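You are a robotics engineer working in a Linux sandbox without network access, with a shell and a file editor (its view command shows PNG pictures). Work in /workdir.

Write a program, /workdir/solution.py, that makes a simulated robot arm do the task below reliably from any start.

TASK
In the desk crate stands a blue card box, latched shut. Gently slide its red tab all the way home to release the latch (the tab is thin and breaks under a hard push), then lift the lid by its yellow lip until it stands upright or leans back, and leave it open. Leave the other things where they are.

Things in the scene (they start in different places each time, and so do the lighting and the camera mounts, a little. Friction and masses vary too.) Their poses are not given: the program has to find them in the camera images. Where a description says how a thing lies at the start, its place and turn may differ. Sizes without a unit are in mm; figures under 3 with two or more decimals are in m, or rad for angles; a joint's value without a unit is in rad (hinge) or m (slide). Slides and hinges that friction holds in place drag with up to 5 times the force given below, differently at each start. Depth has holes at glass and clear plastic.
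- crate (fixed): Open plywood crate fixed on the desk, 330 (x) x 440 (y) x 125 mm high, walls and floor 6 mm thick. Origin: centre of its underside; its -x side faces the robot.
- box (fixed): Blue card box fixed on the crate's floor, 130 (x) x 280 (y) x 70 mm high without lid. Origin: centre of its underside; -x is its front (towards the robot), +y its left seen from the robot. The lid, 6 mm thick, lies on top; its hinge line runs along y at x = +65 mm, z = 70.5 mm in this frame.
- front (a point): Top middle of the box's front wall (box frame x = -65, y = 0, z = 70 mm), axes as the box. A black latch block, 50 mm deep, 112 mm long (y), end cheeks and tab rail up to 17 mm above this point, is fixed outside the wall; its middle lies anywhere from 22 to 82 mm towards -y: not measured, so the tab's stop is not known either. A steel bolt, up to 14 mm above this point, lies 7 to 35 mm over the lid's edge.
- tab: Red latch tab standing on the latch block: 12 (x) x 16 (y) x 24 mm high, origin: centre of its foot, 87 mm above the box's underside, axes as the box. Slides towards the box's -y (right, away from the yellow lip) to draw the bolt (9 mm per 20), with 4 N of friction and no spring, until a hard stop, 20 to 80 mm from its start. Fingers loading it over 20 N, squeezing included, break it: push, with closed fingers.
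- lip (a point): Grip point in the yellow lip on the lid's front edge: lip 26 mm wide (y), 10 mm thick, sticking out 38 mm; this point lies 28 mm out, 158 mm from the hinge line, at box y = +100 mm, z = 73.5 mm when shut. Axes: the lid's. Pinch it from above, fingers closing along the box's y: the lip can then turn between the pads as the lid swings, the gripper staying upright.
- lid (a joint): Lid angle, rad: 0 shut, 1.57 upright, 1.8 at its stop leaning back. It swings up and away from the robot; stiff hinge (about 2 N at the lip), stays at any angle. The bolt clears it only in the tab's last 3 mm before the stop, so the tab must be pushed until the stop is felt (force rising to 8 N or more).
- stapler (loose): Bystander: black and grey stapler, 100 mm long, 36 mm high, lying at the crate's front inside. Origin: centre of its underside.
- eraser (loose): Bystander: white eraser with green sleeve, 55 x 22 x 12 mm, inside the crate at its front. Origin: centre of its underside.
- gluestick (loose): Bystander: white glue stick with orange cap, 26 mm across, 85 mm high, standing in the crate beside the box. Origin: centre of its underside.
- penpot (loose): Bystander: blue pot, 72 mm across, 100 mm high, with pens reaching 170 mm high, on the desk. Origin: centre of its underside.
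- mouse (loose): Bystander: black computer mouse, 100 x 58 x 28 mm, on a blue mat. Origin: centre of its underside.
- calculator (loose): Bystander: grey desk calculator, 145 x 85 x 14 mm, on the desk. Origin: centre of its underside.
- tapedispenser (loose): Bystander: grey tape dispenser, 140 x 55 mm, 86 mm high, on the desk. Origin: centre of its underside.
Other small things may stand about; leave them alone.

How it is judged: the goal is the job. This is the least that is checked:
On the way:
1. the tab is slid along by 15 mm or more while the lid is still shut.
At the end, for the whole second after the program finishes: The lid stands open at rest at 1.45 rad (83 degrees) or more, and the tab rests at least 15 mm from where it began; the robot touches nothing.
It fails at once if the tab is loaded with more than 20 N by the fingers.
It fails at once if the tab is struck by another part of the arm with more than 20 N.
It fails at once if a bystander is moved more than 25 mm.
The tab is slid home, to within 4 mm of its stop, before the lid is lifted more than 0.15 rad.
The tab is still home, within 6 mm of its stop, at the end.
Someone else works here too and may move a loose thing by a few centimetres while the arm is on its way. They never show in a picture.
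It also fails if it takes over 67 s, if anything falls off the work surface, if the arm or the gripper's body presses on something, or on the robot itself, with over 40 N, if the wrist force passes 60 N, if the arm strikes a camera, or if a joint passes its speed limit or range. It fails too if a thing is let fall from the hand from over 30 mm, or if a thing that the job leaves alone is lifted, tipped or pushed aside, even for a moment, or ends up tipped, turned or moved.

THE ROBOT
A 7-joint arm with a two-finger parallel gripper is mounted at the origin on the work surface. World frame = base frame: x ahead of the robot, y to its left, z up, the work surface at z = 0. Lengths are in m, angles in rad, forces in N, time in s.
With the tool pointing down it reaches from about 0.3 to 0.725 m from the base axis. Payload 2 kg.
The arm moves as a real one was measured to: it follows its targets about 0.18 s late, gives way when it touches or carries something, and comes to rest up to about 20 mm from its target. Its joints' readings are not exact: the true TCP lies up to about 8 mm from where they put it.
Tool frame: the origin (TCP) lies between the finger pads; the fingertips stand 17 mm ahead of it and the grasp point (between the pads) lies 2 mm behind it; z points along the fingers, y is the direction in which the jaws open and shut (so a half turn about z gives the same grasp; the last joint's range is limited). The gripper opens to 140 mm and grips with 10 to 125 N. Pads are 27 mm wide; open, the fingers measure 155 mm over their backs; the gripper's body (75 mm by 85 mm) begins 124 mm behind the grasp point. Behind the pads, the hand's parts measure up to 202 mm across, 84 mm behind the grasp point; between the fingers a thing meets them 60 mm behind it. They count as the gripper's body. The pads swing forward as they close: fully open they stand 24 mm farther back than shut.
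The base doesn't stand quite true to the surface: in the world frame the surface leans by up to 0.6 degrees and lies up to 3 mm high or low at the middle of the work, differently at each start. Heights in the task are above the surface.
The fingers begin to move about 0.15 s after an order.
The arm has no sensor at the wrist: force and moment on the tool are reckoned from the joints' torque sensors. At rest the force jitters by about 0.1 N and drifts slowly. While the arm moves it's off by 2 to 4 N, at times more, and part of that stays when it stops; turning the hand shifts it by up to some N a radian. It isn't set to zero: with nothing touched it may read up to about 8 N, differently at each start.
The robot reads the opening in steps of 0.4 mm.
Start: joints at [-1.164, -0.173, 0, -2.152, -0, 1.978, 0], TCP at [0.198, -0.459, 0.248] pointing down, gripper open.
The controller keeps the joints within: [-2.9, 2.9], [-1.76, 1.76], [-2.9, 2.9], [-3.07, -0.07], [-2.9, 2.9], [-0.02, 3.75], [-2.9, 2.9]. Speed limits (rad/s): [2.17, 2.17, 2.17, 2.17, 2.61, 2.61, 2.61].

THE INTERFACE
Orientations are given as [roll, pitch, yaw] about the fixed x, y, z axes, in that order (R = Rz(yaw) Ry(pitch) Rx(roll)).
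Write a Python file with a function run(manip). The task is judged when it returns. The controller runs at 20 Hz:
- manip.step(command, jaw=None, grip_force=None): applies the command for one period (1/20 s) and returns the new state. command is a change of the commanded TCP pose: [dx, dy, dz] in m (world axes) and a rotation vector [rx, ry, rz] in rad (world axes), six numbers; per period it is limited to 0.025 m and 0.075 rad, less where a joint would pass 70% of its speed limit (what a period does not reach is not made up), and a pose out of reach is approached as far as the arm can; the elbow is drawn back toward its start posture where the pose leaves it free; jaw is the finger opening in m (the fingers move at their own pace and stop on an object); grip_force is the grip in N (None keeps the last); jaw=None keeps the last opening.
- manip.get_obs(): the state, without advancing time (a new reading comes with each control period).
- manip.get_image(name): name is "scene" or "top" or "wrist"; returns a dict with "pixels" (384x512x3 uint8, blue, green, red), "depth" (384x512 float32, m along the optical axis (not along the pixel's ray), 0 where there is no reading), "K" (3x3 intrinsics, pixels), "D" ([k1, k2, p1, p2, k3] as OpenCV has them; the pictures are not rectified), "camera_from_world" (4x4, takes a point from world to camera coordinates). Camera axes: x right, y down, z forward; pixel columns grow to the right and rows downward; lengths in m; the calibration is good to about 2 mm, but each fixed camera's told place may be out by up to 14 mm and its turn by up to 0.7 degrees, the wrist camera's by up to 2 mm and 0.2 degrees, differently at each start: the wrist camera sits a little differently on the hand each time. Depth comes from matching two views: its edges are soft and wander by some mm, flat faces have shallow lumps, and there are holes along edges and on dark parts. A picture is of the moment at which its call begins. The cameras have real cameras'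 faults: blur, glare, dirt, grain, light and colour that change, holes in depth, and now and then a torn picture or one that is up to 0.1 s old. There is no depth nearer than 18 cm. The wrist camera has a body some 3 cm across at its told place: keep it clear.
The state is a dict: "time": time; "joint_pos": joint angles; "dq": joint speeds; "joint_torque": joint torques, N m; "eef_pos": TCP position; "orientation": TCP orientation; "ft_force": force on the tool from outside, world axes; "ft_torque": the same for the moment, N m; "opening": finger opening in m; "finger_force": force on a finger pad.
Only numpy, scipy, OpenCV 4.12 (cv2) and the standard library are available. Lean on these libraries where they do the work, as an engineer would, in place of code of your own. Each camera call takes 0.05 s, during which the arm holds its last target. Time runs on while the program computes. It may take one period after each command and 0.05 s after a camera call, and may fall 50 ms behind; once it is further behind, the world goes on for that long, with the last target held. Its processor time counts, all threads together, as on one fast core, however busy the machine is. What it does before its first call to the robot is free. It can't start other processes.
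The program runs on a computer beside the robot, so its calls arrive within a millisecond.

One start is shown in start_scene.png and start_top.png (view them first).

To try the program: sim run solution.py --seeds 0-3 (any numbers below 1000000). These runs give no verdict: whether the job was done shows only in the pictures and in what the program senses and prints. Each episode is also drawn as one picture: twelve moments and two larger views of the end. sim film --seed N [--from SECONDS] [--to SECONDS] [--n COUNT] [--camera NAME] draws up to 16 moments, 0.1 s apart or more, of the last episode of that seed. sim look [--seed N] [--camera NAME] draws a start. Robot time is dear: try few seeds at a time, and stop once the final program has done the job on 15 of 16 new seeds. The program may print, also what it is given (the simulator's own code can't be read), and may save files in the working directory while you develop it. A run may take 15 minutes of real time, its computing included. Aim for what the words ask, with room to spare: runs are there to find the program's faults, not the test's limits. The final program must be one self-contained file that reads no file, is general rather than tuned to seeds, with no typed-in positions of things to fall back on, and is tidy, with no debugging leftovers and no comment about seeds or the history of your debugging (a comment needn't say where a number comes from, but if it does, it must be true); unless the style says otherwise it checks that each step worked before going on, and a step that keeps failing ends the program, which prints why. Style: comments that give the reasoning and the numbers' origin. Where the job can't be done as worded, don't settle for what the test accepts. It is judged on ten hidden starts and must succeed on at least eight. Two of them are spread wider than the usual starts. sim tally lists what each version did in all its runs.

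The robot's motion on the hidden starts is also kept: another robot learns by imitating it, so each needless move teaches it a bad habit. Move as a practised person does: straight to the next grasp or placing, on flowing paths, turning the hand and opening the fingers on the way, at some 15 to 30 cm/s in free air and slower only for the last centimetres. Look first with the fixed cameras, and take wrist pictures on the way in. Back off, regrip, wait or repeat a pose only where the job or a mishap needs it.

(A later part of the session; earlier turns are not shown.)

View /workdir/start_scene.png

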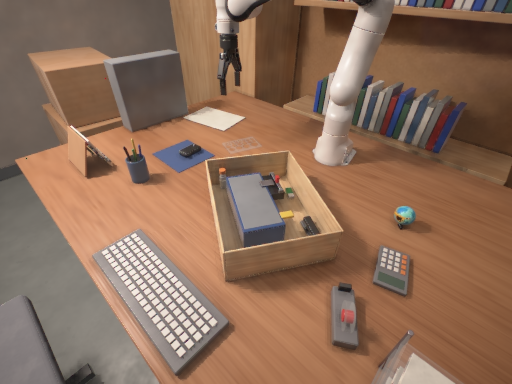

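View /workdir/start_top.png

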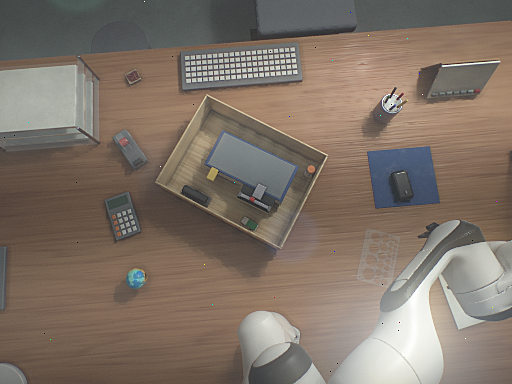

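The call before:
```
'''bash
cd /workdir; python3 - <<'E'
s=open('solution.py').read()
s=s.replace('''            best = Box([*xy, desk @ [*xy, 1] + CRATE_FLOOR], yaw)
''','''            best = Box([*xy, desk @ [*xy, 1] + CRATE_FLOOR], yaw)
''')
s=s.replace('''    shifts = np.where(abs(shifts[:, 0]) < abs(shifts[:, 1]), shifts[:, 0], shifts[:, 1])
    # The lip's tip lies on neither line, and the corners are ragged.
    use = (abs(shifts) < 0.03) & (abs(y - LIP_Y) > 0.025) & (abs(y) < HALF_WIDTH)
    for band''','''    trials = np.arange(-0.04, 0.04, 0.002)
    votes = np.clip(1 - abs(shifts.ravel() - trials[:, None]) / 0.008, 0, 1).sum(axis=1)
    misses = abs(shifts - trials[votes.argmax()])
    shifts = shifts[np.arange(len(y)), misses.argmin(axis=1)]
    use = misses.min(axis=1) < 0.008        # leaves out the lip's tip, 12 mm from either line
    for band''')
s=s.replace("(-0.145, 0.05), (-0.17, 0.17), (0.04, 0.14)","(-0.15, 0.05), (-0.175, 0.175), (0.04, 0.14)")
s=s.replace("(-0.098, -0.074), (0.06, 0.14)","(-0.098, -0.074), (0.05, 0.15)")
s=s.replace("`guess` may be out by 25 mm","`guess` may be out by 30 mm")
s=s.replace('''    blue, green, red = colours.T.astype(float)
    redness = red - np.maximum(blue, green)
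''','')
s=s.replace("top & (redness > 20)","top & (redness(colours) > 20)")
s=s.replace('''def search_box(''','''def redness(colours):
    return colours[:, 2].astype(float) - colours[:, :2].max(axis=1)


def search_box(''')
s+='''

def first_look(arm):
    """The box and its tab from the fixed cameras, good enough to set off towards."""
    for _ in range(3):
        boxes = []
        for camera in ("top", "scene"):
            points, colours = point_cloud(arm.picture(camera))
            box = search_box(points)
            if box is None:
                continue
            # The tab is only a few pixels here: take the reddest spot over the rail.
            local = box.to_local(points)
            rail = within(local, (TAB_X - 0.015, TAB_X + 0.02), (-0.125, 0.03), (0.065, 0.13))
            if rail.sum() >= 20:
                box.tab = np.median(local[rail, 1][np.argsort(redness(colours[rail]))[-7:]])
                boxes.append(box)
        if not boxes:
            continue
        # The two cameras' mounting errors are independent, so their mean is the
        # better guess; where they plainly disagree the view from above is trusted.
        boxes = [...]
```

```text
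seed 2: ran (14.48 s, 0.33 s of it while the program computed)
  peaks (forces smoothed over 0.04 s; joint_speed as a share of its limit): {'wrist_N': 13.45, 'joint_speed': 0.29}
  printed:
    {'origin': array([ 0.495 , -0.0125,  0.006 ]), 'yaw': np.float64(-0.45814892864851153), 'block': None, 'tab': np.float64(-0.023524934270399502)}
    {'origin': array([ 0.49312595, -0.02433399,  0.00982736]), 'yaw': np.float64(-0.452325660599918), 'block': np.float64(-0.041229699216918526), 'tab': np.float64(-0.02708302627897409)} [np.float64(-0.026011060034135572), np.float64(-0.02708302627897409), np.float64(-0.02824530488637021)] [np.float64(-0.041195756837336645), np.float64(-0.041229699216918526), np.float64(-0.041966324242259656)]
    push 0.0011173357608514067 10.419539311900923
    tabs [-0.03979512 -0.0390459  -0.03912645]
    {'origin': array([ 0.49780781, -0.02147298,  0.00993627]), 'yaw': np.float64(-0.45163671196196026), 'block': np.float64(-0.04115377718990425), 'tab': np.float64(-0.08028022352074471)}
    swing 1.7865951234419548 1.6459947215255075
    1.667430470418143
seed 2 drawn, picture: /workdir/pics/film_10_2.png
 0.43 reach_tab p  -69.0 -532.0  239.8 | err   -0.0   -0.0    0.0 | trim    0.0   -0.0    0.0 | F    0.1   -0.6   -4.4 | 140.2 0.0
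 0.48 reach_tab p  -69.0 -532.0  239.8 | err    0.1   -0.9    0.1 | trim   -0.0    0.2   -0.0 | F    0.1   -0.5   -4.5 | 140.2 0.0
 0.53 reach_tab p  -69.0 -532.0  239.8 | err    0.1   -1.2    0.1 | trim   -0.0    0.4   -0.0 | F    0.1   -0.9   -4.0 | 140.2 0.0
 0.58 reach_tab p  -68.8 -531.5  239.6 | err    0.3   -0.9   -0.1 | trim   -0.0    0.6   -0.0 | F    0.1   -1.1   -4.3 | 129.9 0.0
 0.63 reach_tab p  -68.5 -529.6  238.7 | err    0.8   -1.7   -0.8 | trim   -0.1    1.2   -0.1 | F    2.6    1.0   -5.4 | 117.9 0.0
 0.68 reach_tab p  -68.1 -525.8  237.4 | err    1.5   -2.4   -1.8 | trim   -0.3    2.3    0.0 | F    0.8   -1.8   -4.4 | 105.0 0.0
 0.73 reach_tab p  -67.6 -519.8  235.8 | err    2.3   -2.3   -3.0 | trim   -0.6    3.8    0.3 | F    0.3   -4.6   -5.2 | 92.6 0.0
 0.78 reach_tab p  -67.0 -511.4  234.2 | err    3.4   -1.4   -4.0 | trim   -1.1    5.5    0.7 | F   -1.0   -5.2   -5.2 | 80.2 0.0
 0.83 reach_tab p  -66.2 -500.3  232.8 | err    4.8    0.7   -4.8 | trim   -1.8    7.3    1.3 | F   -1.1   -5.9   -3.5 | 67.7 0.0
 0.88 reach_tab p  -65.2 -486.9  231.8 | err    6.5    3.6   -5.1 | trim   -2.8    9.0    2.0 | F    1.2   -1.7   -5.2 | 55.3 0.0
 0.93 reach_tab p  -64.3 -471.6  231.3 | err    8.1    6.9   -4.8 | trim   -4.0   10.5    2.8 | F    1.0   -4.4   -6.1 | 42.8 0.0
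 0.98 reach_tab p  -63.6 -455.3  231.2 | err    9.6   10.5   -4.0 | trim   -5.6   11.5    3.5 | F    2.3   -1.8   -4.6 | 30.0 0.0
 1.03 reach_tab p  -63.5 -438.5  231.5 | err   10.5   14.2   -2.8 | trim   -7.4   12.0    4.0 | F    2.5   -2.4   -3.4 | 17.6 0.0
 1.08 reach_tab p  -64.0 -421.6  232.0 | err   10.9   17.5   -1.4 | trim   -9.4   11.8    4.3 | F    1.4   -2.7   -4.1 | 5.1 0.0
 1.13 reach_tab p  -65.2 -405.2  232.6 | err   10.6   20.2    0.1 | trim  -11.5   11.2    4.4 | F    2.4   -2.6   -3.8 | 0.0 0.0
 1.18 reach_tab p  -67.2 -389.4  233.0 | err    9.5   22.2    1.5 | trim  -13.5   10.1    4.2 | F   -0.1   -1.7   -4.4 | 0.0 0.0
 1.23 reach_tab p  -70.0 -374.3  233.1 | err    7.5   23.4    2.6 | trim  -15.3    8.6    3.8 | F   -1.4   -0.1   -3.5 | 0.0 0.0
 1.28 reach_tab p  -73.5 -360.0  233.0 | err    5.0   23.9    3.4 | trim  -16.8    6.9    3.2 | F    0.6   -2.1   -3.9 | 0.0 0.0
 1.33 reach_tab p  -77.1 -346.3  232.5 | err    2.2   23.6    3.9 | trim  -17.8    5.2    2.4 | F    1.0   -0.2   -4.9 | 0.0 0.0
 1.38 reach_tab p  -80.7 -333.2  231.7 | err   -0.5   22.8    4.0 | trim  -18.3    3.5    1.6 | F    0.4    1.3   -5.3 | 0.0 0.0
 1.43 reach_tab p  -84.0 -320.4  230.5 | err   -2.9   21.7    3.7 | trim  -18.4    1.9    0.7 | F    1.1   -2.4   -3.9 | 0.0 0.0
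 1.48 reach_tab p  -86.9 -307.8  229.0 | err   -4.9   20.3    3.2 | trim  -18.0    0.6   -0.1 | F    0.7   -1.7   -4.7 | 0.0 0.0
 1.53 reach_tab p  -89.5 -295.2  227.2 | err   -6.6   19.0    2.4 | trim  -17.3   -0.5   -0.8 | F    0.5   -1.2   -4.3 | 0.0 0.0
 1.58 reach_tab p  -91.7 -282.5  225.4 | err   -8.0   17.8    1.5 | trim  -16.3   -1.4   -1.4 | F    0.1   -2.4   -4.4 | 0.0 0.0
 1.63 reach_tab p  -93.7 -269.6  223.5 | err   -9.1   16.7    0.6 | trim  -15.1   -2.1   -1.9 | F   -0.2   -3.9   -4.2 | 0.0 0.0
 1.68 reach_tab p  -95.2 -256.6  221.6 | err   -9.8   15.8   -0.3 | trim  -13.6   -2.6   -2.1 | F   -0.6   -1.2   -5.2 | 0.0 0.0
 1.73 reach_tab p  -96.5 -243.3  219.9 | err  -10.1   15.1   -1.1 | trim  -12.1   -2.9   -2.2 | F   -2.1    0.2   -4.3 | 0.0 0.0
 1.78 reach_tab p  -97.5 -229.9  218.4 | err  -10.3   14.7   -1.7 | trim  -10.5   -3.1   -2.2 | F   -0.9   -0.7   -5.6 | 0.0 0.0
 1.83 reach_tab p  -98.3 -216.3  217.0 | err  -10.2   14.3   -2.0 | trim   -8.8   -3.2   -2.1 | F    1.1   -1.4   -6.4 | 0.0 0.0
 1.88 reach_tab p  -98.9 -202.6  215.9 | err   -9.9   14.0   -2.2 | trim   -7.2   -3.3   -1.9 | F   -0.9   -0.4   -4.0 | 0.0 0.0
 1.93 reach_tab p  -99.5 -188.9  215.0 | err   -9.6   13.8   -2.2 | trim   -5.6   -3.3   -1.7 | F   -0.3   -0.0   -6.0 | 0.0 0.0
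 2.03 reach_tab p -101.6 -162.3  213.4 | err  -10.0   12.5   -1.8 | trim   -4.1   -3.2   -1.5 | F    1.1    1.4   -5.4 | 0.0 0.0
 2.08 reach_tab p -103.0 -151.0  212.7 | err  -10.5    9.9   -1.6 | trim   -2.5   -2.9   -1.3 | F   -0.4   -0.9   -4.2 | 0.0 0.0
 2.13 reach_tab p -104.0 -139.7  212.0 | err  -10.8   10.7   -1.6 | trim   -0.8   -2.8   -1.2 | F    0.0   -2.0   -4.3 | 0.0 0.0
 2.23 reach_tab p -107.6  -99.3  206.8 | err   -9.9    8.2   -1.7 | trim    0.9   -1.9   -1.1 | F   -1.9    1.9   -5.0 | 0.0 0.0
 2.28 reach_tab p -108.2  -87.0  205.8 | err   -9.6    5.8   -1.7 | trim    2.4   -0.8   -1.0 | F    0.1   -0.5   -4.6 | 0.0 0.0
 2.33 reach_tab p -108.4  -74.7  204.9 | err   -9.2    7.0   -1.8 | trim    4.0    0.2   -0.8 | F    1.0   -1.4   -4.9 | 0.0 0.0
 2.43 reach_tab p -107.8  -50.3  202.4 | err   -6.6    6.0   -1.8 | trim    5.3    1.3   -0.7 | F   -0.7    0.1   -6.5 | 0.0 0.0
 2.48 reach_tab p -107.3  -39.3  200.3 | err   -5.4    4.4   -1.5 | trim    6.4    2.5   -0.8 | F    0.3    0.9   -4.5 | 0.0 0.0
 2.53 reach_tab p -105.6  -29.3  196.4 | err   -3.4    5.3   -3.3 | trim    7.2    3.3   -0.9 | F   -0.7    0.9   -4.1 | 0.0 0.0
 2.63 reach_tab p -102.4  -12.6  181.9 | err    1.3    4.1   -2.3 | trim    7.3    4.1   -1.9 | F    2.6    0.6   -4.3 | 0.0 0.0
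 2.68 reach_tab p -101.7   -6.1  173.6 | err    2.1    4.2   -1.6 | trim    7.1    4.5   -3.1 | F    0.3    0.4   -1.9 | 0.0 0.0
 2.73 reach_tab p -100.5   -1.5  164.9 | err    3.4    4.6   -3.4 | trim    6.7    4.5   -4.0 | F    2.0    2.3   -5.0 | 0.0 0.0
 2.78 reach_tab p  -99.4    1.5  155.6 | err    4.5    4.9   -4.3 | trim    6.1    4.1   -4.9 | F    0.9    0.3   -4.7 | 0.0 0.0
 2.83 reach_tab p  -98.9    3.2  146.4 | err    4.9    4.9   -5.4 | trim    5.3    3.6   -5.5 | F   -1.2   -0.5   -6.4 | 0.0 0.0
 2.88 reach_tab p  -98.9    3.9  137.8 | err    4.8    4.6   -6.9 | trim    4.5    2.9   -5.8 | F   -0.1    0.5   -6.1 | 0.0 0.0
 2.93 reach_tab p  -99.2    4.0  130.2 | err    4.3    4.1   -8.4 | trim    3.7    2.2   -5.7 | F    0.2   -0.3   -6.7 | 0.0 0.0
 2.98 reach_tab p  -99.8    3.7  123.9 | err    3.5    3.5   -9.5 | trim    3.0    1.5   -5.1 | F    1.8   -0.3   -6.4 | 0.0 0.0
 3.03 reach_tab p -100.6    3.3  118.9 | err    2.7    3.0  -10.1 | trim    2.4    0.9   -4.2 | F    1.3   -1.7   -5.7 | 0.0 0.0
 3.08 reach_tab p -101.4    2.8  115.2 | err    1.7    2.4  -10.0 | trim    1.9    0.4   -3.1 | F    1.9   -1.2   -5.3 | 0.0 0.0
 3.13 push_tab  p -102.2    2.3  112.7 | err    0.9    1.9   -9.3 | trim    1.6    0.4   -2.0 | F    0.5    0.2   -4.6 | 0.0 0.0
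 3.18 push_tab  p -103.0    1.8  111.3 | err    0.1    1.4   -7.9 | trim    1.5    0.4   -0.8 | F    1.6   -0.4   -3.6 | 0.0 0.0
 3.23 push_tab  p -103.7    1.3  110.8 | err   -0.7    0.9   -6.2 | trim    1.5    0.4    0.2 | F    0.7   -1.3   -3.7 | 0.0 0.0
 3.28 push_tab  p -103.9    1.2  110.9 | err   -0.9    0.8   -4.5 | trim    1.6    0.4    1.0 | F    1.5   -0.5   -3.8 | 0.0 0.0
 3.33 push_tab  p -103.7    1.1  111.4 | err   -0.7    1.1   -3.0 | trim    1.7    0.4    1.6 | F    2.0   -0.3   -3.1 | 0.0 0.0
 3.38 push_tab  p -103.3    0.7  111.8 | err   -0.3    1.3   -2.0 | trim    1.8    0.4    2.0 | F    2.6    0.5   -3.8 | 0.0 0.0
 3.43 push_tab  p -102.7    0.0  112.3 | err    0.3    1.5   -1.1 | trim    1.9    0.4    2.3 | F    1.7   -0.2   -4.5 | 0.0 0.0
 3.48 push_tab  p -102.0   -1.0  112.8 | err    1.0    1.6   -0.4 | trim    1.9    0.4    2.5 | F    1.1   -1.2   -3.5 | 0.0 0.0
 3.53 push_tab  p -101.2   -2.3  113.2 | err    1.8    1.7    0.1 | trim    1.7    0.4    2.5 | F    1.4   -1.6   -3.7 | 0.0 0.0
 3.58 push_tab  p -100.5   -3.8  113.5 | err    2.5    1.7    0.4 | trim    1.4    0.4    2.5 | F    1.5   -0.3   -1.6 | 0.0 0.0
 3.63 push_tab  p -100.0   -5.5  113.6 | err    3.0    1.7    0.6 | trim    0.9    0.4    2.4 | F    0.8    0.2   -3.6 | 0.0 0.0
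 3.68 push_tab  p  -99.8   -7.2  113.6 | err    3.3    1.7    0.6 | trim    0.4    0.4    2.3 | F    1.0   -1.1   -4.4 | 0.0 0.0
 3.73 push_tab  p  -99.7   -9.0  113.5 | err    3.3    1.6    0.5 | trim   -0.2    0.4    2.2 | F   -0.2   -0.5   -4.7 | 0.0 0.0
 3.78 push_tab  p  -99.9   -9.6  113.5 | err    3.1    2.7    0.5 | trim   -0.7    0.4    2.1 | F    0.9    3.3   -6.2 | -0.0 2.0
 3.83 push_tab  p  -99.9   -9.6  113.5 | err    3.1    4.5    0.5 | trim   -1.3    0.4    2.0 | F    0.3    2.6   -4.2 | -0.0 1.3
 3.88 push_tab  p  -99.9   -9.7  113.6 | err    3.1    6.1    0.6 | trim   -1.8    0.4    1.9 | F    1.4    3.5   -4.6 | -0.0 1.8
 3.93 push_tab  p  -99.9   -9.8  113.6 | err    3.1    7.8    0.6 | trim   -2.4    0.4    1.8 | F    1.5    4.1   -4.6 | -0.0 2.0
 3.98 push_tab  p -100.0  -10.1  113.6 | err    3.0    9.2    0.6 | trim   -2.9    0.4    1.7 | F    2.2    4.3   -5.4 | -0.0 2.0
 4.03 push_tab  p -100.0  -10.9  113.6 | err    3.0   10.2    0.6 | trim   -3.4    0.4    1.6 | F    4.1    3.7   -6.6 | -0.0 2.0
 4.08 push_tab  p -100.1  -12.1  113.6 | err    3.0   10.7    0.6 | trim   -4.0    0.4    1.5 | F    4.1    4.3   -5.3 | -0.0 2.1
 4.13 push_tab  p -100.1  -13.6  113.6 | err    2.9   11.0    0.6 | trim   -4.5    0.4    1.4 | F    3.4    3.3   -5.5 | -0.0 2.1
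 4.18 push_tab  p -100.2  -15.3  113.5 | err    2.9   11.1    0.6 | trim   -5.0    0.4    1.3 | F    2.0    2.5   -4.8 | -0.0 2.1
 4.23 push_tab  p -100.2  -17.1  113.5 | err    2.8   11.0    0.5 | trim   -5.5    0.4    1.2 | F    2.6    4.8   -5.6 | -0.0 2.1
 4.28 push_tab  p -100.3  -19.0  113.5 | err    2.7   10.9    0.5 | trim   -6.0    0.4    1.1 | F    5.3    5.2   -6.2 | -0.0 2.1
 4.33 push_tab  p -100.3  -20.8  113.5 | err    2.7   10.7    0.5 | trim   -6.5    0.4    1.0 | F    6.7    5.2   -7.3 | -0.0 2.1
 4.38 push_tab  p -100.4  -22.7  113.5 | err    2.6   10.6    0.5 | trim   -6.9    0.4    1.0 | F    6.9    5.3   -5.8 | -0.0 2.1
 4.43 push_tab  p -100.5  -24.6  113.5 | err    2.5   10.5    0.5 | trim   -7.4    0.4    0.9 | F    3.7    5.9   -5.3 | -0.0 2.1
 4.48 push_tab  p -100.7  -26.4  113.6 | err    2.3   10.4    0.6 | trim   -7.8    0.4    0.8 | F    4.5    5.3   -6.7 | -0.0 2.1
 4.53 push_tab  p -101.0  -28.1  113.7 | err    2.0   10.5    0.7 | trim   -8.2    0.4    0.7 | F    2.5    3.9   -3.8 | -0.0 2.1
 4.58 push_tab  p -101.3  -29.8  113.8 | err    1.7   10.5    0.8 | trim   -8.6    0.4    0.6 | F    3.2    5.4   -4.5 | -0.0 2.1
 4.63 push_tab  p -101.7  -31.6  114.0 | err    1.4   10.5    1.0 | trim   -8.9    0.4    0.4 | F    4.3    4.5   -5.9 | -0.0 2.1
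 4.68 push_tab  p -102.0  -33.3  114.1 | err    1.0   10.5    1.1 | trim   -9.1    0.4    0.2 | F    4.4    2.5   -5.1 | -0.0 2.1
 4.73 push_tab  p -102.3  -35.1  114.2 | err    0.8   10.4    1.2 | trim   -9.3    0.4    0.0 | F    5.2    5.4   -5.9 | -0.0 2.1
 4.78 push_tab  p -102.5  -36.9  114.3 | err    0.5   10.4    1.3 | trim   -9.4    0.4   -0.2 | F    5.3    4.6   -7.4 | -0.0 2.1
 4.83 push_tab  p -102.7  -38.8  114.3 | err    0.3   10.3    1.3 | trim   -9.5    0.4   -0.4 | F    4.6    4.5   -6.1 | -0.0 2.1
 4.88 push_tab  p -102.9  -40.6  114.3 | err    0.1   10.2    1.3 | trim   -9.6    0.4   -0.6 | F    6.4    4.4   -5.3 | -0.0 2.1
 4.93 push_tab  p -103.0  -42.5  114.3 | err    0.0   10.1    1.3 | trim   -9.6    0.4   -0.8 | F    3.4    3.6   -6.0 | -0.0 2.1
 4.98 push_tab  p -103.0  -44.4  114.3 | err    0.0    9.9    1.3 | trim   -9.6    0.4   -1.1 | F    4.4    4.6   -5.9 | -0.0 2.1
 5.03 push_tab  p -103.1  -46.3  114.3 | err   -0.0    9.8    1.3 | trim   -9.6    0.4   -1.3 | F    3.5    5.2   -7.6 | -0.0 2.1
 5.08 push_tab  p -103.1  -48.1  114.3 | err   -0.1    9.7    1.3 | trim   -9.6    0.4   -1.5 | F    4.4    4.5   -6.1 | -0.0 2.1
 5.13 push_tab  p -103.1  -49.8  114.2 | err   -0.1    9.7    1.3 | trim   -9.6    0.4   -1.8 | F    3.6    3.2   -5.0 | -0.0 2.1
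 5.18 push_tab  p -103.2  -51.5  114.2 | err   -0.2    9.8    1.2 | trim   -9.6    0.4   -2.0 | F    3.7    3.8   -4.9 | -0.0 2.1
 5.23 push_tab  p -103.2  -53.0  114.2 | err   -0.2    9.8    1.2 | trim   -9.5    0.4   -2.2 | F    2.7    2.8   -4.0 | -0.0 2.1
 5.28 push_tab  p -103.3  -54.4  114.2 | err   -0.2    9.9    1.2 | trim   -9.5    0.4   -2.4 | F    2.7    3.6   -4.7 | -0.0 2.1
 5.33 push_tab  p -103.3  -55.6  114.2 | err   -0.3   10.0    1.2 | trim   -9.4    0.4   -2.6 | F    2.8    3.4   -4.3 | -0.0 2.1
 5.38 push_tab  p -103.3  -56.7  114.2 | err   -0.3   10.1    1.2 | trim   -9.4    0.4   -2.8 | F    1.5    3.2   -4.5 | -0.0 2.1
 5.43 push_tab  p -103.3  -57.5  114.1 | err   -0.3   10.3    1.2 | trim   -9.3    0.4   -3.0 | F    1.6    4.1   -2.9 | -0.0 2.1
 5.48 push_tab  p -103.3  -58.2  114.1 | err   -0.3   10.4    1.1 | trim   -9.3    0.4   -3.2 | F    1.9    3.6   -3.7 | -0.0 2.1
 5.53 push_tab  p -103.4  -58.7  114.1 | err   -0.3   10.6    1.1 | trim   -9.2    0.4   -3.4 | F    1.6    3.7   -3.9 | -0.0 2.1
 5.58 push_tab  p -103.4  -59.2  114.1 | err   -0.3   10.7    1.1 | trim   -9.2    0.4   -3.6 | F    1.1    3.8   -3.2 | -0.0 2.1
 5.63 push_tab  p -103.4  -59.6  114.1 | err   -0.4   10.9    1.1 | trim   -9.1    0.4   -3.8 | F    2.0    3.5   -3.1 | -0.0 2.1
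 5.68 push_tab  p -103.4  -60.1  114.1 | err   -0.4   11.0    1.1 | trim   -9.1    0.4   -4.0 | F    2.5    3.3   -2.7 | -0.0 2.1
 5.73 push_tab  p -103.4  -60.5  114.1 | err   -0.4   11.1    1.1 | trim   -9.0    0.4   -4.2 | F    3.1    3.0   -2.1 | -0.0 2.1
 5.78 push_tab  p -103.4  -61.0  114.1 | err   -0.4   11.1    1.1 | trim   -8.9    0.4   -4.4 | F    2.5    3.7   -0.9 | -0.0 2.1
 5.83 push_tab  p -103.4  -61.4  114.1 | err   -0.4   11.2    1.1 | trim   -8.9    0.4   -4.6 | F    2.3    3.0   -0.8 | -0.0 2.1
 5.88 push_tab  p -103.4  -61.9  114.1 | err   -0.4   11.2    1.1 | trim   -8.8    0.4   -4.8 | F    2.3    3.1   -1.3 | -0.0 2.1
 5.93 push_tab  p -103.4  -62.4  114.1 | err   -0.4   11.2    1.1 | trim   -8.7    0.4   -5.0 | F    1.0    3.4   -1.1 | -0.0 2.1
< truncated lines 119-144 >
...h_tab  p -103.4  -64.5  114.0 | err   -0.4   22.1    1.0 | trim   -7.0    0.4   -9.7 | F   -0.5    8.9    0.8 | -0.0 4.8
 7.28 push_tab  p -103.4  -64.5  114.0 | err   -0.3   22.6    1.0 | trim   -6.9    0.4   -9.8 | F   -1.0    9.2    1.1 | -0.0 4.9
 7.33 push_tab  p -103.4  -64.6  114.0 | err   -0.3   23.0    1.0 | trim   -6.9    0.4  -10.0 | F   -1.1    9.9    0.6 | -0.0 5.0
 7.38 push_tab  p -103.4  -64.6  114.0 | err   -0.3   23.5    1.0 | trim   -6.8    0.4  -10.2 | F   -1.0   10.6    0.9 | -0.0 5.1
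 7.43 push_tab  p -103.4  -64.6  114.0 | err   -0.3   24.0    1.0 | trim   -6.7    0.4  -10.4 | F   -1.1   10.8    1.2 | -0.0 5.3
 7.48 reach_lip p -103.4  -64.6  114.0 | err   -0.3   24.5    1.0 | trim   -6.7   -3.9  -10.5 | F   -1.8   11.1    0.8 | -0.0 5.4
 7.53 reach_lip p -103.4  -64.7  114.0 | err   -0.3   24.9    1.0 | trim   -6.6   -8.2  -10.7 | F   -1.3   11.1    1.1 | -0.0 5.6
 7.58 reach_lip p -103.3  -64.8  114.0 | err   -0.3   25.3    1.0 | trim   -6.6  -12.7  -10.9 | F   -1.8   12.8    0.5 | -0.0 6.4
 7.63 reach_lip p -103.4  -64.9  114.1 | err   -0.4   25.2    0.9 | trim   -6.5  -17.1  -11.1 | F   -1.5   12.9   -1.0 | -0.0 6.7
 7.68 reach_lip p -103.4  -64.8  114.1 | err   -0.4   24.2    0.6 | trim   -6.4  -21.3  -11.2 | F   -0.4   11.4   -2.6 | -0.0 6.2
 7.73 reach_lip p -103.4  -64.7  114.1 | err   -0.4   22.1   -0.1 | trim   -6.4  -25.2  -11.1 | F    0.4   10.5   -3.1 | -0.0 5.5
 7.78 reach_lip p -103.5  -64.5  114.1 | err   -0.5   18.6   -1.2 | trim   -6.1  -27.4  -10.6 | F    0.5    8.5   -4.2 | -0.0 4.4
 7.83 reach_lip p -103.6  -64.3  114.2 | err   -0.6   13.6   -2.6 | trim   -5.6  -27.9   -9.5 | F    2.3    6.0   -4.2 | -0.0 3.3
 7.88 reach_lip p -103.6  -63.9  114.2 | err   -0.7    7.0   -4.2 | trim   -5.4  -28.3   -8.5 | F    2.8    1.6   -6.1 | -0.0 1.6
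 7.93 reach_lip p -103.8  -63.3  114.3 | err   -1.1   -0.6   -5.8 | trim   -5.2  -28.1   -7.4 | F    0.5   -2.6   -4.5 | -0.0 0.0
 7.98 reach_lip p -104.5  -61.2  114.3 | err   -2.1   -7.9   -7.3 | trim   -5.0  -26.3   -6.2 | F    2.0   -3.2   -3.9 | -0.0 0.0
 8.03 reach_lip p -105.3  -57.0  114.7 | err   -3.3  -13.6   -8.1 | trim   -4.5  -23.2   -4.7 | F    0.0   -1.2   -6.4 | 0.0 0.0
 8.08 reach_lip p -105.7  -50.3  115.8 | err   -4.2  -17.4   -7.9 | trim   -3.9  -19.0   -3.1 | F   -0.6   -2.8   -4.2 | 0.0 0.0
 8.13 reach_lip p -105.5  -41.2  117.6 | err   -4.6  -18.9   -6.7 | trim   -3.0  -14.1   -1.6 | F   -0.7   -2.3   -5.6 | 0.0 0.0
 8.18 reach_lip p -104.8  -29.8  119.8 | err   -4.5  -18.3   -4.8 | trim   -2.1   -8.9   -0.4 | F   -0.6   -1.8   -4.4 | 0.0 0.0
 8.23 reach_lip p -103.7  -16.5  122.4 | err   -4.1  -15.9   -2.5 | trim   -1.2   -3.8    0.5 | F   -2.5   -2.1   -3.6 | 0.0 0.0
 8.33 reach_lip p -101.5   12.1  127.2 | err   -2.8   -7.1    2.3 | trim   -0.5    0.2    0.5 | F    1.0    0.1   -3.6 | -0.0 0.0
 8.38 reach_lip p -100.5   26.9  128.8 | err   -2.5   -3.3    3.8 | trim    0.1    3.4    0.1 | F    1.4    1.4   -2.9 | 9.9 0.0
 8.43 reach_lip p  -99.7   40.9  129.5 | err   -2.2    2.4    4.5 | trim    0.7    5.4   -0.5 | F    1.2   -1.4   -4.9 | 22.3 0.0
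 8.53 reach_lip p  -99.8   67.3  128.1 | err   -3.3    7.8    4.6 | trim    1.2    6.5   -1.6 | F    0.2    1.2   -3.3 | 47.2 0.0
 8.58 reach_lip p -100.5   78.8  125.5 | err   -4.7    8.8    4.1 | trim    2.0    6.9   -2.8 | F   -0.5    1.1   -5.4 | 55.6 0.0
 8.63 reach_lip p -101.1   87.4  121.3 | err   -5.9    9.9    1.9 | trim    2.9    6.7   -3.8 | F    1.7   -0.4   -2.8 | 56.0 0.0
 8.73 reach_lip p -102.1   96.7  108.6 | err   -6.0    8.3   -1.3 | trim    4.0    6.0   -4.8 | F    0.7    1.4   -5.3 | 56.0 0.0
 8.78 reach_lip p -101.4   99.0  101.4 | err   -5.7    6.8   -3.3 | trim    5.1    5.2   -5.5 | F    1.8    0.2   -5.4 | 56.0 0.0
 8.83 reach_lip p -100.3  100.1   94.4 | err   -4.9    5.5   -6.4 | trim    6.2    4.4   -5.6 | F    0.1    0.2   -2.7 | 56.0 0.0
 8.88 reach_lip p  -99.2  100.5   87.9 | err   -4.0    4.2   -8.4 | trim    7.1    3.8   -5.3 | F    0.6    0.9   -6.7 | 56.0 0.0
 8.93 reach_lip p  -98.0  100.3   82.2 | err   -3.2    2.9   -9.8 | trim    7.8    3.2   -4.5 | F    0.6    1.4   -6.5 | 56.0 0.0
 8.98 reach_lip p  -96.7   99.7   77.5 | err   -2.4    1.5  -10.8 | trim    8.5    2.9   -3.5 | F    0.6    0.2   -3.8 | 56.0 0.0
 9.03 reach_lip p  -95.4   98.9   74.0 | err   -1.4    0.0  -11.1 | trim    9.0    2.7   -2.1 | F   -1.5   -1.2   -7.0 | 56.0 0.0
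 9.08 pinch     p  -94.0   98.0   71.8 | err   -0.3   -1.2  -10.6 | trim    9.2    2.8   -0.7 | F   -0.0    0.5   -5.2 | 56.0 0.0
 9.13 pinch     p  -92.8   97.3   70.6 | err    0.7   -2.1   -9.5 | trim    9.3    3.0    0.8 | F    0.2   -2.4   -5.4 | 56.0 0.0
 9.18 pinch     p  -91.6   97.1   70.5 | err    1.7   -2.5   -7.9 | trim    9.2    3.4    2.1 | F    0.5   -2.6   -5.4 | 56.0 0.0
 9.23 pinch     p  -90.4   97.5   71.2 | err    2.9   -2.3   -6.0 | trim    9.0    3.9    3.3 | F    0.2   -1.5   -5.6 | 56.0 0.0
 9.28 pinch     p  -89.2   98.4   72.3 | err    4.0   -1.4   -4.2 | trim    8.5    4.3    4.3 | F    1.4   -1.7   -5.0 | 56.0 0.0
 9.33 pinch     p  -88.2   99.7   73.4 | err    5.0   -0.2   -2.7 | trim    7.8    4.5    4.9 | F    0.5   -0.8   -4.4 | 46.1 0.0
 9.38 pinch     p  -87.5  101.0   74.4 | err    5.7    1.1   -1.4 | trim    7.8    4.5    4.9 | F   -2.2   -0.6   -4.2 | 33.7 0.0
 9.43 pinch     p  -87.1  101.0   75.0 | err    6.0    1.1   -0.6 | trim    7.8    4.5    4.9 | F   -3.7   -2.2   -1.3 | 24.5 28.8
 9.48 swing     p  -87.3  101.2   75.1 | err    5.8    1.2   -0.5 | trim    7.6    4.4    4.9 | F    0.8   -4.4   -5.8 | 24.5 28.4
 9.53 swing     p  -87.2  101.1   75.1 | err    5.9    1.2   -0.4 | trim    7.4    4.2    4.9 | F   -1.0   -3.9   -5.8 | 24.5 28.3
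 9.58 swing     p  -87.2  101.1   75.1 | err    5.9    1.2   -0.4 | trim    7.2    3.8    4.9 | F   -0.5   -3.9   -6.2 | 24.5 28.3
 9.63 swing     p  -87.2  101.1   75.1 | err    5.9    1.2   -0.5 | trim    7.1    3.4    4.9 | F   -0.7   -3.6   -5.8 | 24.5 28.3
 9.68 swing     p  -87.2  101.1   75.2 | err    5.9    1.2   -0.8 | trim    7.0    3.1    4.9 | F   -0.7   -3.2   -6.0 | 24.5 28.3
 9.73 swing     p  -87.2  101.1   75.2 | err    5.9    1.2   -1.5 | trim    6.9    2.7    4.9 | F   -0.8   -3.4   -6.4 | 24.5 28.3
 9.78 swing     p  -87.2  101.1   75.2 | err    5.8    1.2   -2.6 | trim    6.8    2.4    4.9 | F   -1.0   -3.0   -6.4 | 24.5 28.2
 9.83 swing     p  -87.1  101.1   75.2 | err    5.8    1.2   -4.0 | trim    6.7    2.1    4.9 | F   -1.2   -2.7   -7.9 | 24.5 28.1
 9.88 swing     p  -87.1  101.1   75.4 | err    5.7    1.2   -5.8 | trim    6.6    1.8    4.9 | F   -0.8   -2.4  -10.0 | 24.5 28.0
 9.93 swing     p  -87.1  101.1   75.8 | err    5.6    1.1   -7.7 | trim    6.5    1.5    4.9 | F   -0.9   -2.5  -11.2 | 24.5 28.0
 9.98 swing     p  -87.0  101.0   76.9 | err    5.4    1.1   -9.4 | trim    6.3    1.2    4.9 | F    1.3   -1.6  -12.8 | 24.5 27.8
10.03 swing     p  -86.9  101.0   78.6 | err    5.2    1.0  -11.0 | trim    6.3    1.0    4.9 | F   -0.5    0.7  -11.9 | 24.5 27.8
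10.08 swing     p  -86.7  100.9   81.1 | err    4.9    1.0  -12.4 | trim    6.3    0.9    4.9 | F    0.1    1.0  -15.3 | 24.5 27.8
10.13 swing     p  -86.4  100.8   84.3 | err    4.5    0.9  -13.3 | trim    6.3    0.9    4.9 | F    1.0    0.2  -14.2 | 24.5 27.8
10.18 swing     p  -85.9  100.7   88.5 | err    4.1    0.8  -13.8 | trim    6.3    1.0    4.9 | F   -1.2   -0.8  -13.5 | 24.5 27.8
10.23 swing     p  -85.2  100.6   93.6 | err    3.8    0.7  -13.8 | trim    6.4    1.0    4.9 | F   -0.9   -1.0  -13.3 | 24.5 27.8
10.28 swing     p  -84.1  100.5   99.3 | err    3.4    0.5  -13.6 | trim    6.4    1.0    4.9 | F   -1.8    0.5  -13.2 | 24.5 27.7
10.33 swing     p  -82.8  100.3  105.6 | err    3.0    0.4  -13.1 | trim    6.4    0.9    4.9 | F   -1.7    0.9  -13.1 | 24.5 27.7
10.38 swing     p  -81.1  100.2  112.1 | err    2.7    0.2  -12.5 | trim    6.4    0.9    4.9 | F   -2.1    0.4  -12.0 | 24.5 27.7
10.43 swing     p  -79.1  100.0  118.8 | err    2.4    0.1  -11.9 | trim    6.4    1.0    4.9 | F   -0.4   -1.6  -13.4 | 24.5 27.8
10.48 swing     p  -76.7   99.8  125.4 | err    2.2   -0.1  -11.4 | trim    6.4    1.0    4.9 | F   -2.1   -0.7  -14.2 | 24.5 27.9
10.53 swing     p  -74.1   99.6  131.8 | err    1.9   -0.3  -10.9 | trim    6.5    0.9    4.9 | F   -1.3   -1.9  -11.6 | 24.5 27.9
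10.58 swing     p  -71.3   99.4  137.9 | err    1.6   -0.5  -10.7 | trim    6.6    0.8    4.8 | F   -1.1   -0.2  -12.2 | 24.5 27.9
10.63 swing     p  -68.4   99.2  143.8 | err    1.2   -0.7  -10.6 | trim    6.8    0.7    4.8 | F   -1.2    0.6  -13.4 | 24.5 27.9
10.68 swing     p  -65.3   99.0  149.4 | err    0.8   -1.0  -10.6 | trim    6.9    0.7    4.7 | F   -1.7    0.9  -13.7 | 24.5 27.8
10.73 swing     p  -61.9   98.7  155.0 | err    0.3   -1.2  -10.5 | trim    7.1    0.7    4.6 | F   -2.3   -1.3  -14.6 | 24.5 27.7
10.78 swing     p  -58.1   98.5  160.7 | err   -0.0   -1.4  -10.1 | trim    7.4    0.7    4.4 | F   -2.5   -0.5  -14.4 | 24.5 27.6
10.83 swing     p  -54.1   98.3  166.3 | err   -0.2   -1.6   -9.6 | trim    7.6    0.7    4.2 | F   -1.3   -2.6  -13.2 | 24.5 27.6
10.88 swing     p  -49.7   98.0  171.8 | err   -0.4   -1.9   -9.1 | trim    7.9    0.6    4.0 | F   -1.5   -1.9  -14.6 | 24.5 27.6
10.93 swing     p  -45.3   97.8  176.9 | err   -0.7   -2.1   -8.7 | trim    8.2    0.4    3.8 | F   -1.0   -1.3  -15.1 | 24.5 27.6
10.98 swing     p  -40.9   97.6  181.6 | err   -1.2   -2.3   -8.6 | trim    8.6    0.2    3.4 | F   -1.7   -2.0  -12.6 | 24.5 27.6
11.03 swing     p  -36.6   97.4  185.8 | err   -2.0   -2.6   -8.8 | trim    8.9    0.0    3.1 | F   -2.8   -1.8  -13.1 | 24.5 27.6
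11.08 swing     p  -32.3   97.2  189.6 | err   -2.9   -2.7   -9.0 | trim    9.2   -0.1    2.8 | F   -2.8   -0.5  -11.0 | 24.5 27.7
11.13 swing     p  -28.0   97.0  193.2 | err   -4.1   -2.9   -9.3 | trim    9.5   -0.3    2.5 | F   -4.6   -0.5  -11.6 | 24.5 27.8
11.18 swing     p  -23.6   96.8  196.6 | err   -5.3   -3.1   -9.6 | trim    9.6   -0.4    2.3 | F   -5.0   -2.6  -10.3 | 24.5 27.8
11.23 swing     p  -19.0   96.6  199.9 | err   -6.4   -3.3   -9.7 | trim    9.7   -0.5    2.1 | F   -6.3   -2.4   -9.7 | 24.5 27.9
11.28 swing     p  -14.1   96.4  203.1 | err   -7.5   -3.6   -9.7 | trim    9.8   -0.7    2.0 | F   -6.9   -1.5   -6.6 | 24.5 28.0
11.33 swing     p   -9.0   96.1  206.3 | err   -8.4   -3.8   -9.4 | trim    9.8   -0.9    2.1 | F   -5.2   -3.7   -8.8 | 24.5 28.0
11.38 swing     p   -3.6   95.9  209.3 | err   -9.1   -4.0   -9.0 | trim    9.8   -1.1    2.1 | F   -6.9   -3.7   -8.1 | 24.5 28.1
11.43 swing     p    2.1   95.7  212.3 | err   -9.7   -4.2   -8.5 | trim    9.7   -1.4    2.2 | F   -7.3   -3.8   -7.9 | 24.5 28.2
11.48 swing     p    8.0   95.4  215.0 | err  -10.1   -4.5   -7.8 | trim    9.7   -1.8    2.2 | F   -5.3   -3.7   -7.3 | 24.5 28.3
11.53 swing     p   14.1   95.2  217.6 | err  -10.4   -4.7   -7.1 | trim    9.7   -2.1    2.3 | F   -7.6   -2.0   -6.5 | 24.5 28.4
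11.58 swing     p   20.4   94.9  219.9 | err  -10.6   -5.0   -6.4 | trim    9.7   -2.5    2.3 | F   -7.0   -1.5   -7.9 | 24.5 28.5
11.63 swing     p   26.9   94.7  222.0 | err  -10.7   -5.2   -5.6 | trim    9.7   -2.7    2.3 | F   -7.1   -2.1   -5.5 | 24.5 28.5
11.68 swing     p   33.5   94.4  223.9 | err  -10.8   -5.5   -4.7 | trim    9.6   -2.9    2.4 | F   -5.9   -2.7   -4.1 | 24.5 28.6
11.73 swing     p   40.2   94.2  225.4 | err  -10.7   -5.7   -3.9 | trim    9.6   -3.1    2.5 | F   -7.2   -0.8   -4.5 | 24.5 28.7
11.78 swing     p   46.9   93.9  226.7 | err  -10.6   -6.0   -3.1 | trim    9.6   -3.3    2.7 | F   -5.2   -2.9   -2.2 | 24.5 28.9
11.83 swing     p   53.5   93.7  227.6 | err  -10.5   -6.2   -2.3 | trim    9.5   -3.5    3.0 | F   -6.9   -1.6   -2.6 | 24.5 29.0
11.88 swing     p   59.7   93.5  228.3 | err  -10.3   -6.4   -1.6 | trim    9.5   -3.7    3.2 | F   -5.8   -3.3   -2.9 | 24.5 29.1
11.93 swing     p   65.6   93.3  228.7 | err  -10.0   -6.6   -1.0 | trim    9.5   -3.9    3.6 | F   -7.5   -2.4   -1.7 | 24.5 29.2
11.98 swing     p   70.9   93.2  228.9 | err   -9.8   -6.8   -0.5 | trim    9.5   -4.1    3.9 | F   -7.4   -2.4   -0.6 | 24.5 29.2
12.03 swing     p   75.6   93.0  228.9 | err   -9.6   -6.9   -0.0 | trim    9.5   -4.4    4.2 | F   -3.4   -3.3   -2.2 | 24.5 29.3
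12.08 swing     p   79.7   92.9  228.8 | err   -9.5   -7.0    0.4 | trim    9.5   -4.7    4.6 | F   -5.0   -3.3   -3.9 | 24.5 29.3
12.13 let_go    p   83.1   92.8  228.6 | err   -9.4   -7.1    0.7 | trim    9.5   -4.7    4.6 | F   -6.7   -2.0   -2.7 | 24.5 29.3
12.18 let_go    p   85.9   92.7  228.4 | err   -9.3   -7.2    1.0 | trim    9.5   -4.7    4.6 | F   -5.6   -1.3   -1.0 | 24.5 29.3
12.23 let_go    p   88.1   92.6  228.2 | err   -9.5   -7.3    1.2 | trim    9.5   -4.7    4.6 | F   -4.8   -2.5   -1.3 | 24.5 29.3
12.28 let_go    p   91.0   92.6  228.0 | err   -8.2   -7.3    1.3 | trim    9.5   -4.7    4.6 | F    1.1   -0.6   -3.7 | 34.8 0.0
12.33 let_go    p   94.4   93.0  228.2 | err   -5.8   -6.9    1.7 | trim    9.5   -4.7    4.6 | F    1.5   -0.5   -4.2 | 46.8 0.0
12.38 let_go    p   97.2   93.5  228.5 | err   -3.7   -6.4    2.1 | trim   10.6   -3.5    4.2 | F   -0.5   -1.2   -3.6 | 55.6 0.0
12.43 let_go    p   99.3   94.2  228.7 | err   -1.9   -5.7    2.4 | trim   11.4   -2.3    3.9 | F    0.1   -1.9   -5.4 | 56.0 0.0
12.48 let_go    p  101.0   95.0  229.0 | err   -0.4   -4.9    2.7 | trim   11.7   -1.3    3.4 | F   -0.0   -1.3   -6.7 | 56.0 0.0
12.53 let_go    p  102.8   95.9  229.7 | err    1.3   -4.0    3.0 | trim   11.8   -0.5    3.0 | F   -0.1   -1.2   -4.6 | 56.0 0.0
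12.58 let_go    p  105.0   97.1  231.3 | err    3.5   -2.8    3.4 | trim   11.6    0.2    2.7 | F   -0.2   -2.0   -7.1 | 56.0 0.0
12.63 let_go    p  107.7   98.5  234.1 | err    6.1   -1.5    3.6 | trim   11.0    0.7    2.6 | F   -0.3   -2.9   -4.6 | 56.0 0.0
12.68 let_go    p  109.9   99.6  238.2 | err    8.3   -0.3    3.8 | trim    9.9    1.0    2.6 | F    0.6   -0.6   -4.1 | 56.0 0.0
12.73 let_go    p  111.2  100.3  243.4 | err    9.6    0.4    3.8 | trim    8.5    1.0    2.9 | F    1.4    0.6   -5.9 | 56.0 0.0
12.78 let_go    p  112.0  100.8  249.2 | err   10.4    0.9    3.9 | trim    6.8    1.0    3.2 | F   -0.3    0.4   -6.0 | 56.0 0.0
12.83 let_go    p  112.6  101.3  255.2 | err   10.9    1.4    4.0 | trim    5.0    0.8    3.6 | F   -1.2   -2.8   -2.4 | 56.0 0.0
12.88 let_go    p  112.9  101.8  260.8 | err   11.2    1.9    4.0 | trim    3.1    0.6    3.9 | F    0.7    1.0   -5.7 | 56.0 0.0
12.93 let_go    p  112.9  102.3  265.8 | err   11.2    2.4    3.8 | trim    1.1    0.2    4.1 | F    1.3   -1.5   -3.8 | 56.0 0.0
12.98 let_go    p  112.5  102.8  270.1 | err   10.8    2.8    3.4 | trim   -0.9   -0.2    4.2 | F    0.3   -0.7   -4.3 | 56.0 0.0
13.03 let_go    p  111.7  103.1  273.7 | err   10.0    3.2    3.0 | trim   -2.7   -0.7    4.3 | F    0.5    1.0   -7.0 | 56.0 0.0
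13.08 let_go    p  110.6  103.3  276.8 | err    8.9    3.3    2.4 | trim   -4.5   -1.2    4.4 | F    1.2   -1.1   -4.1 | 56.0 0.0
```

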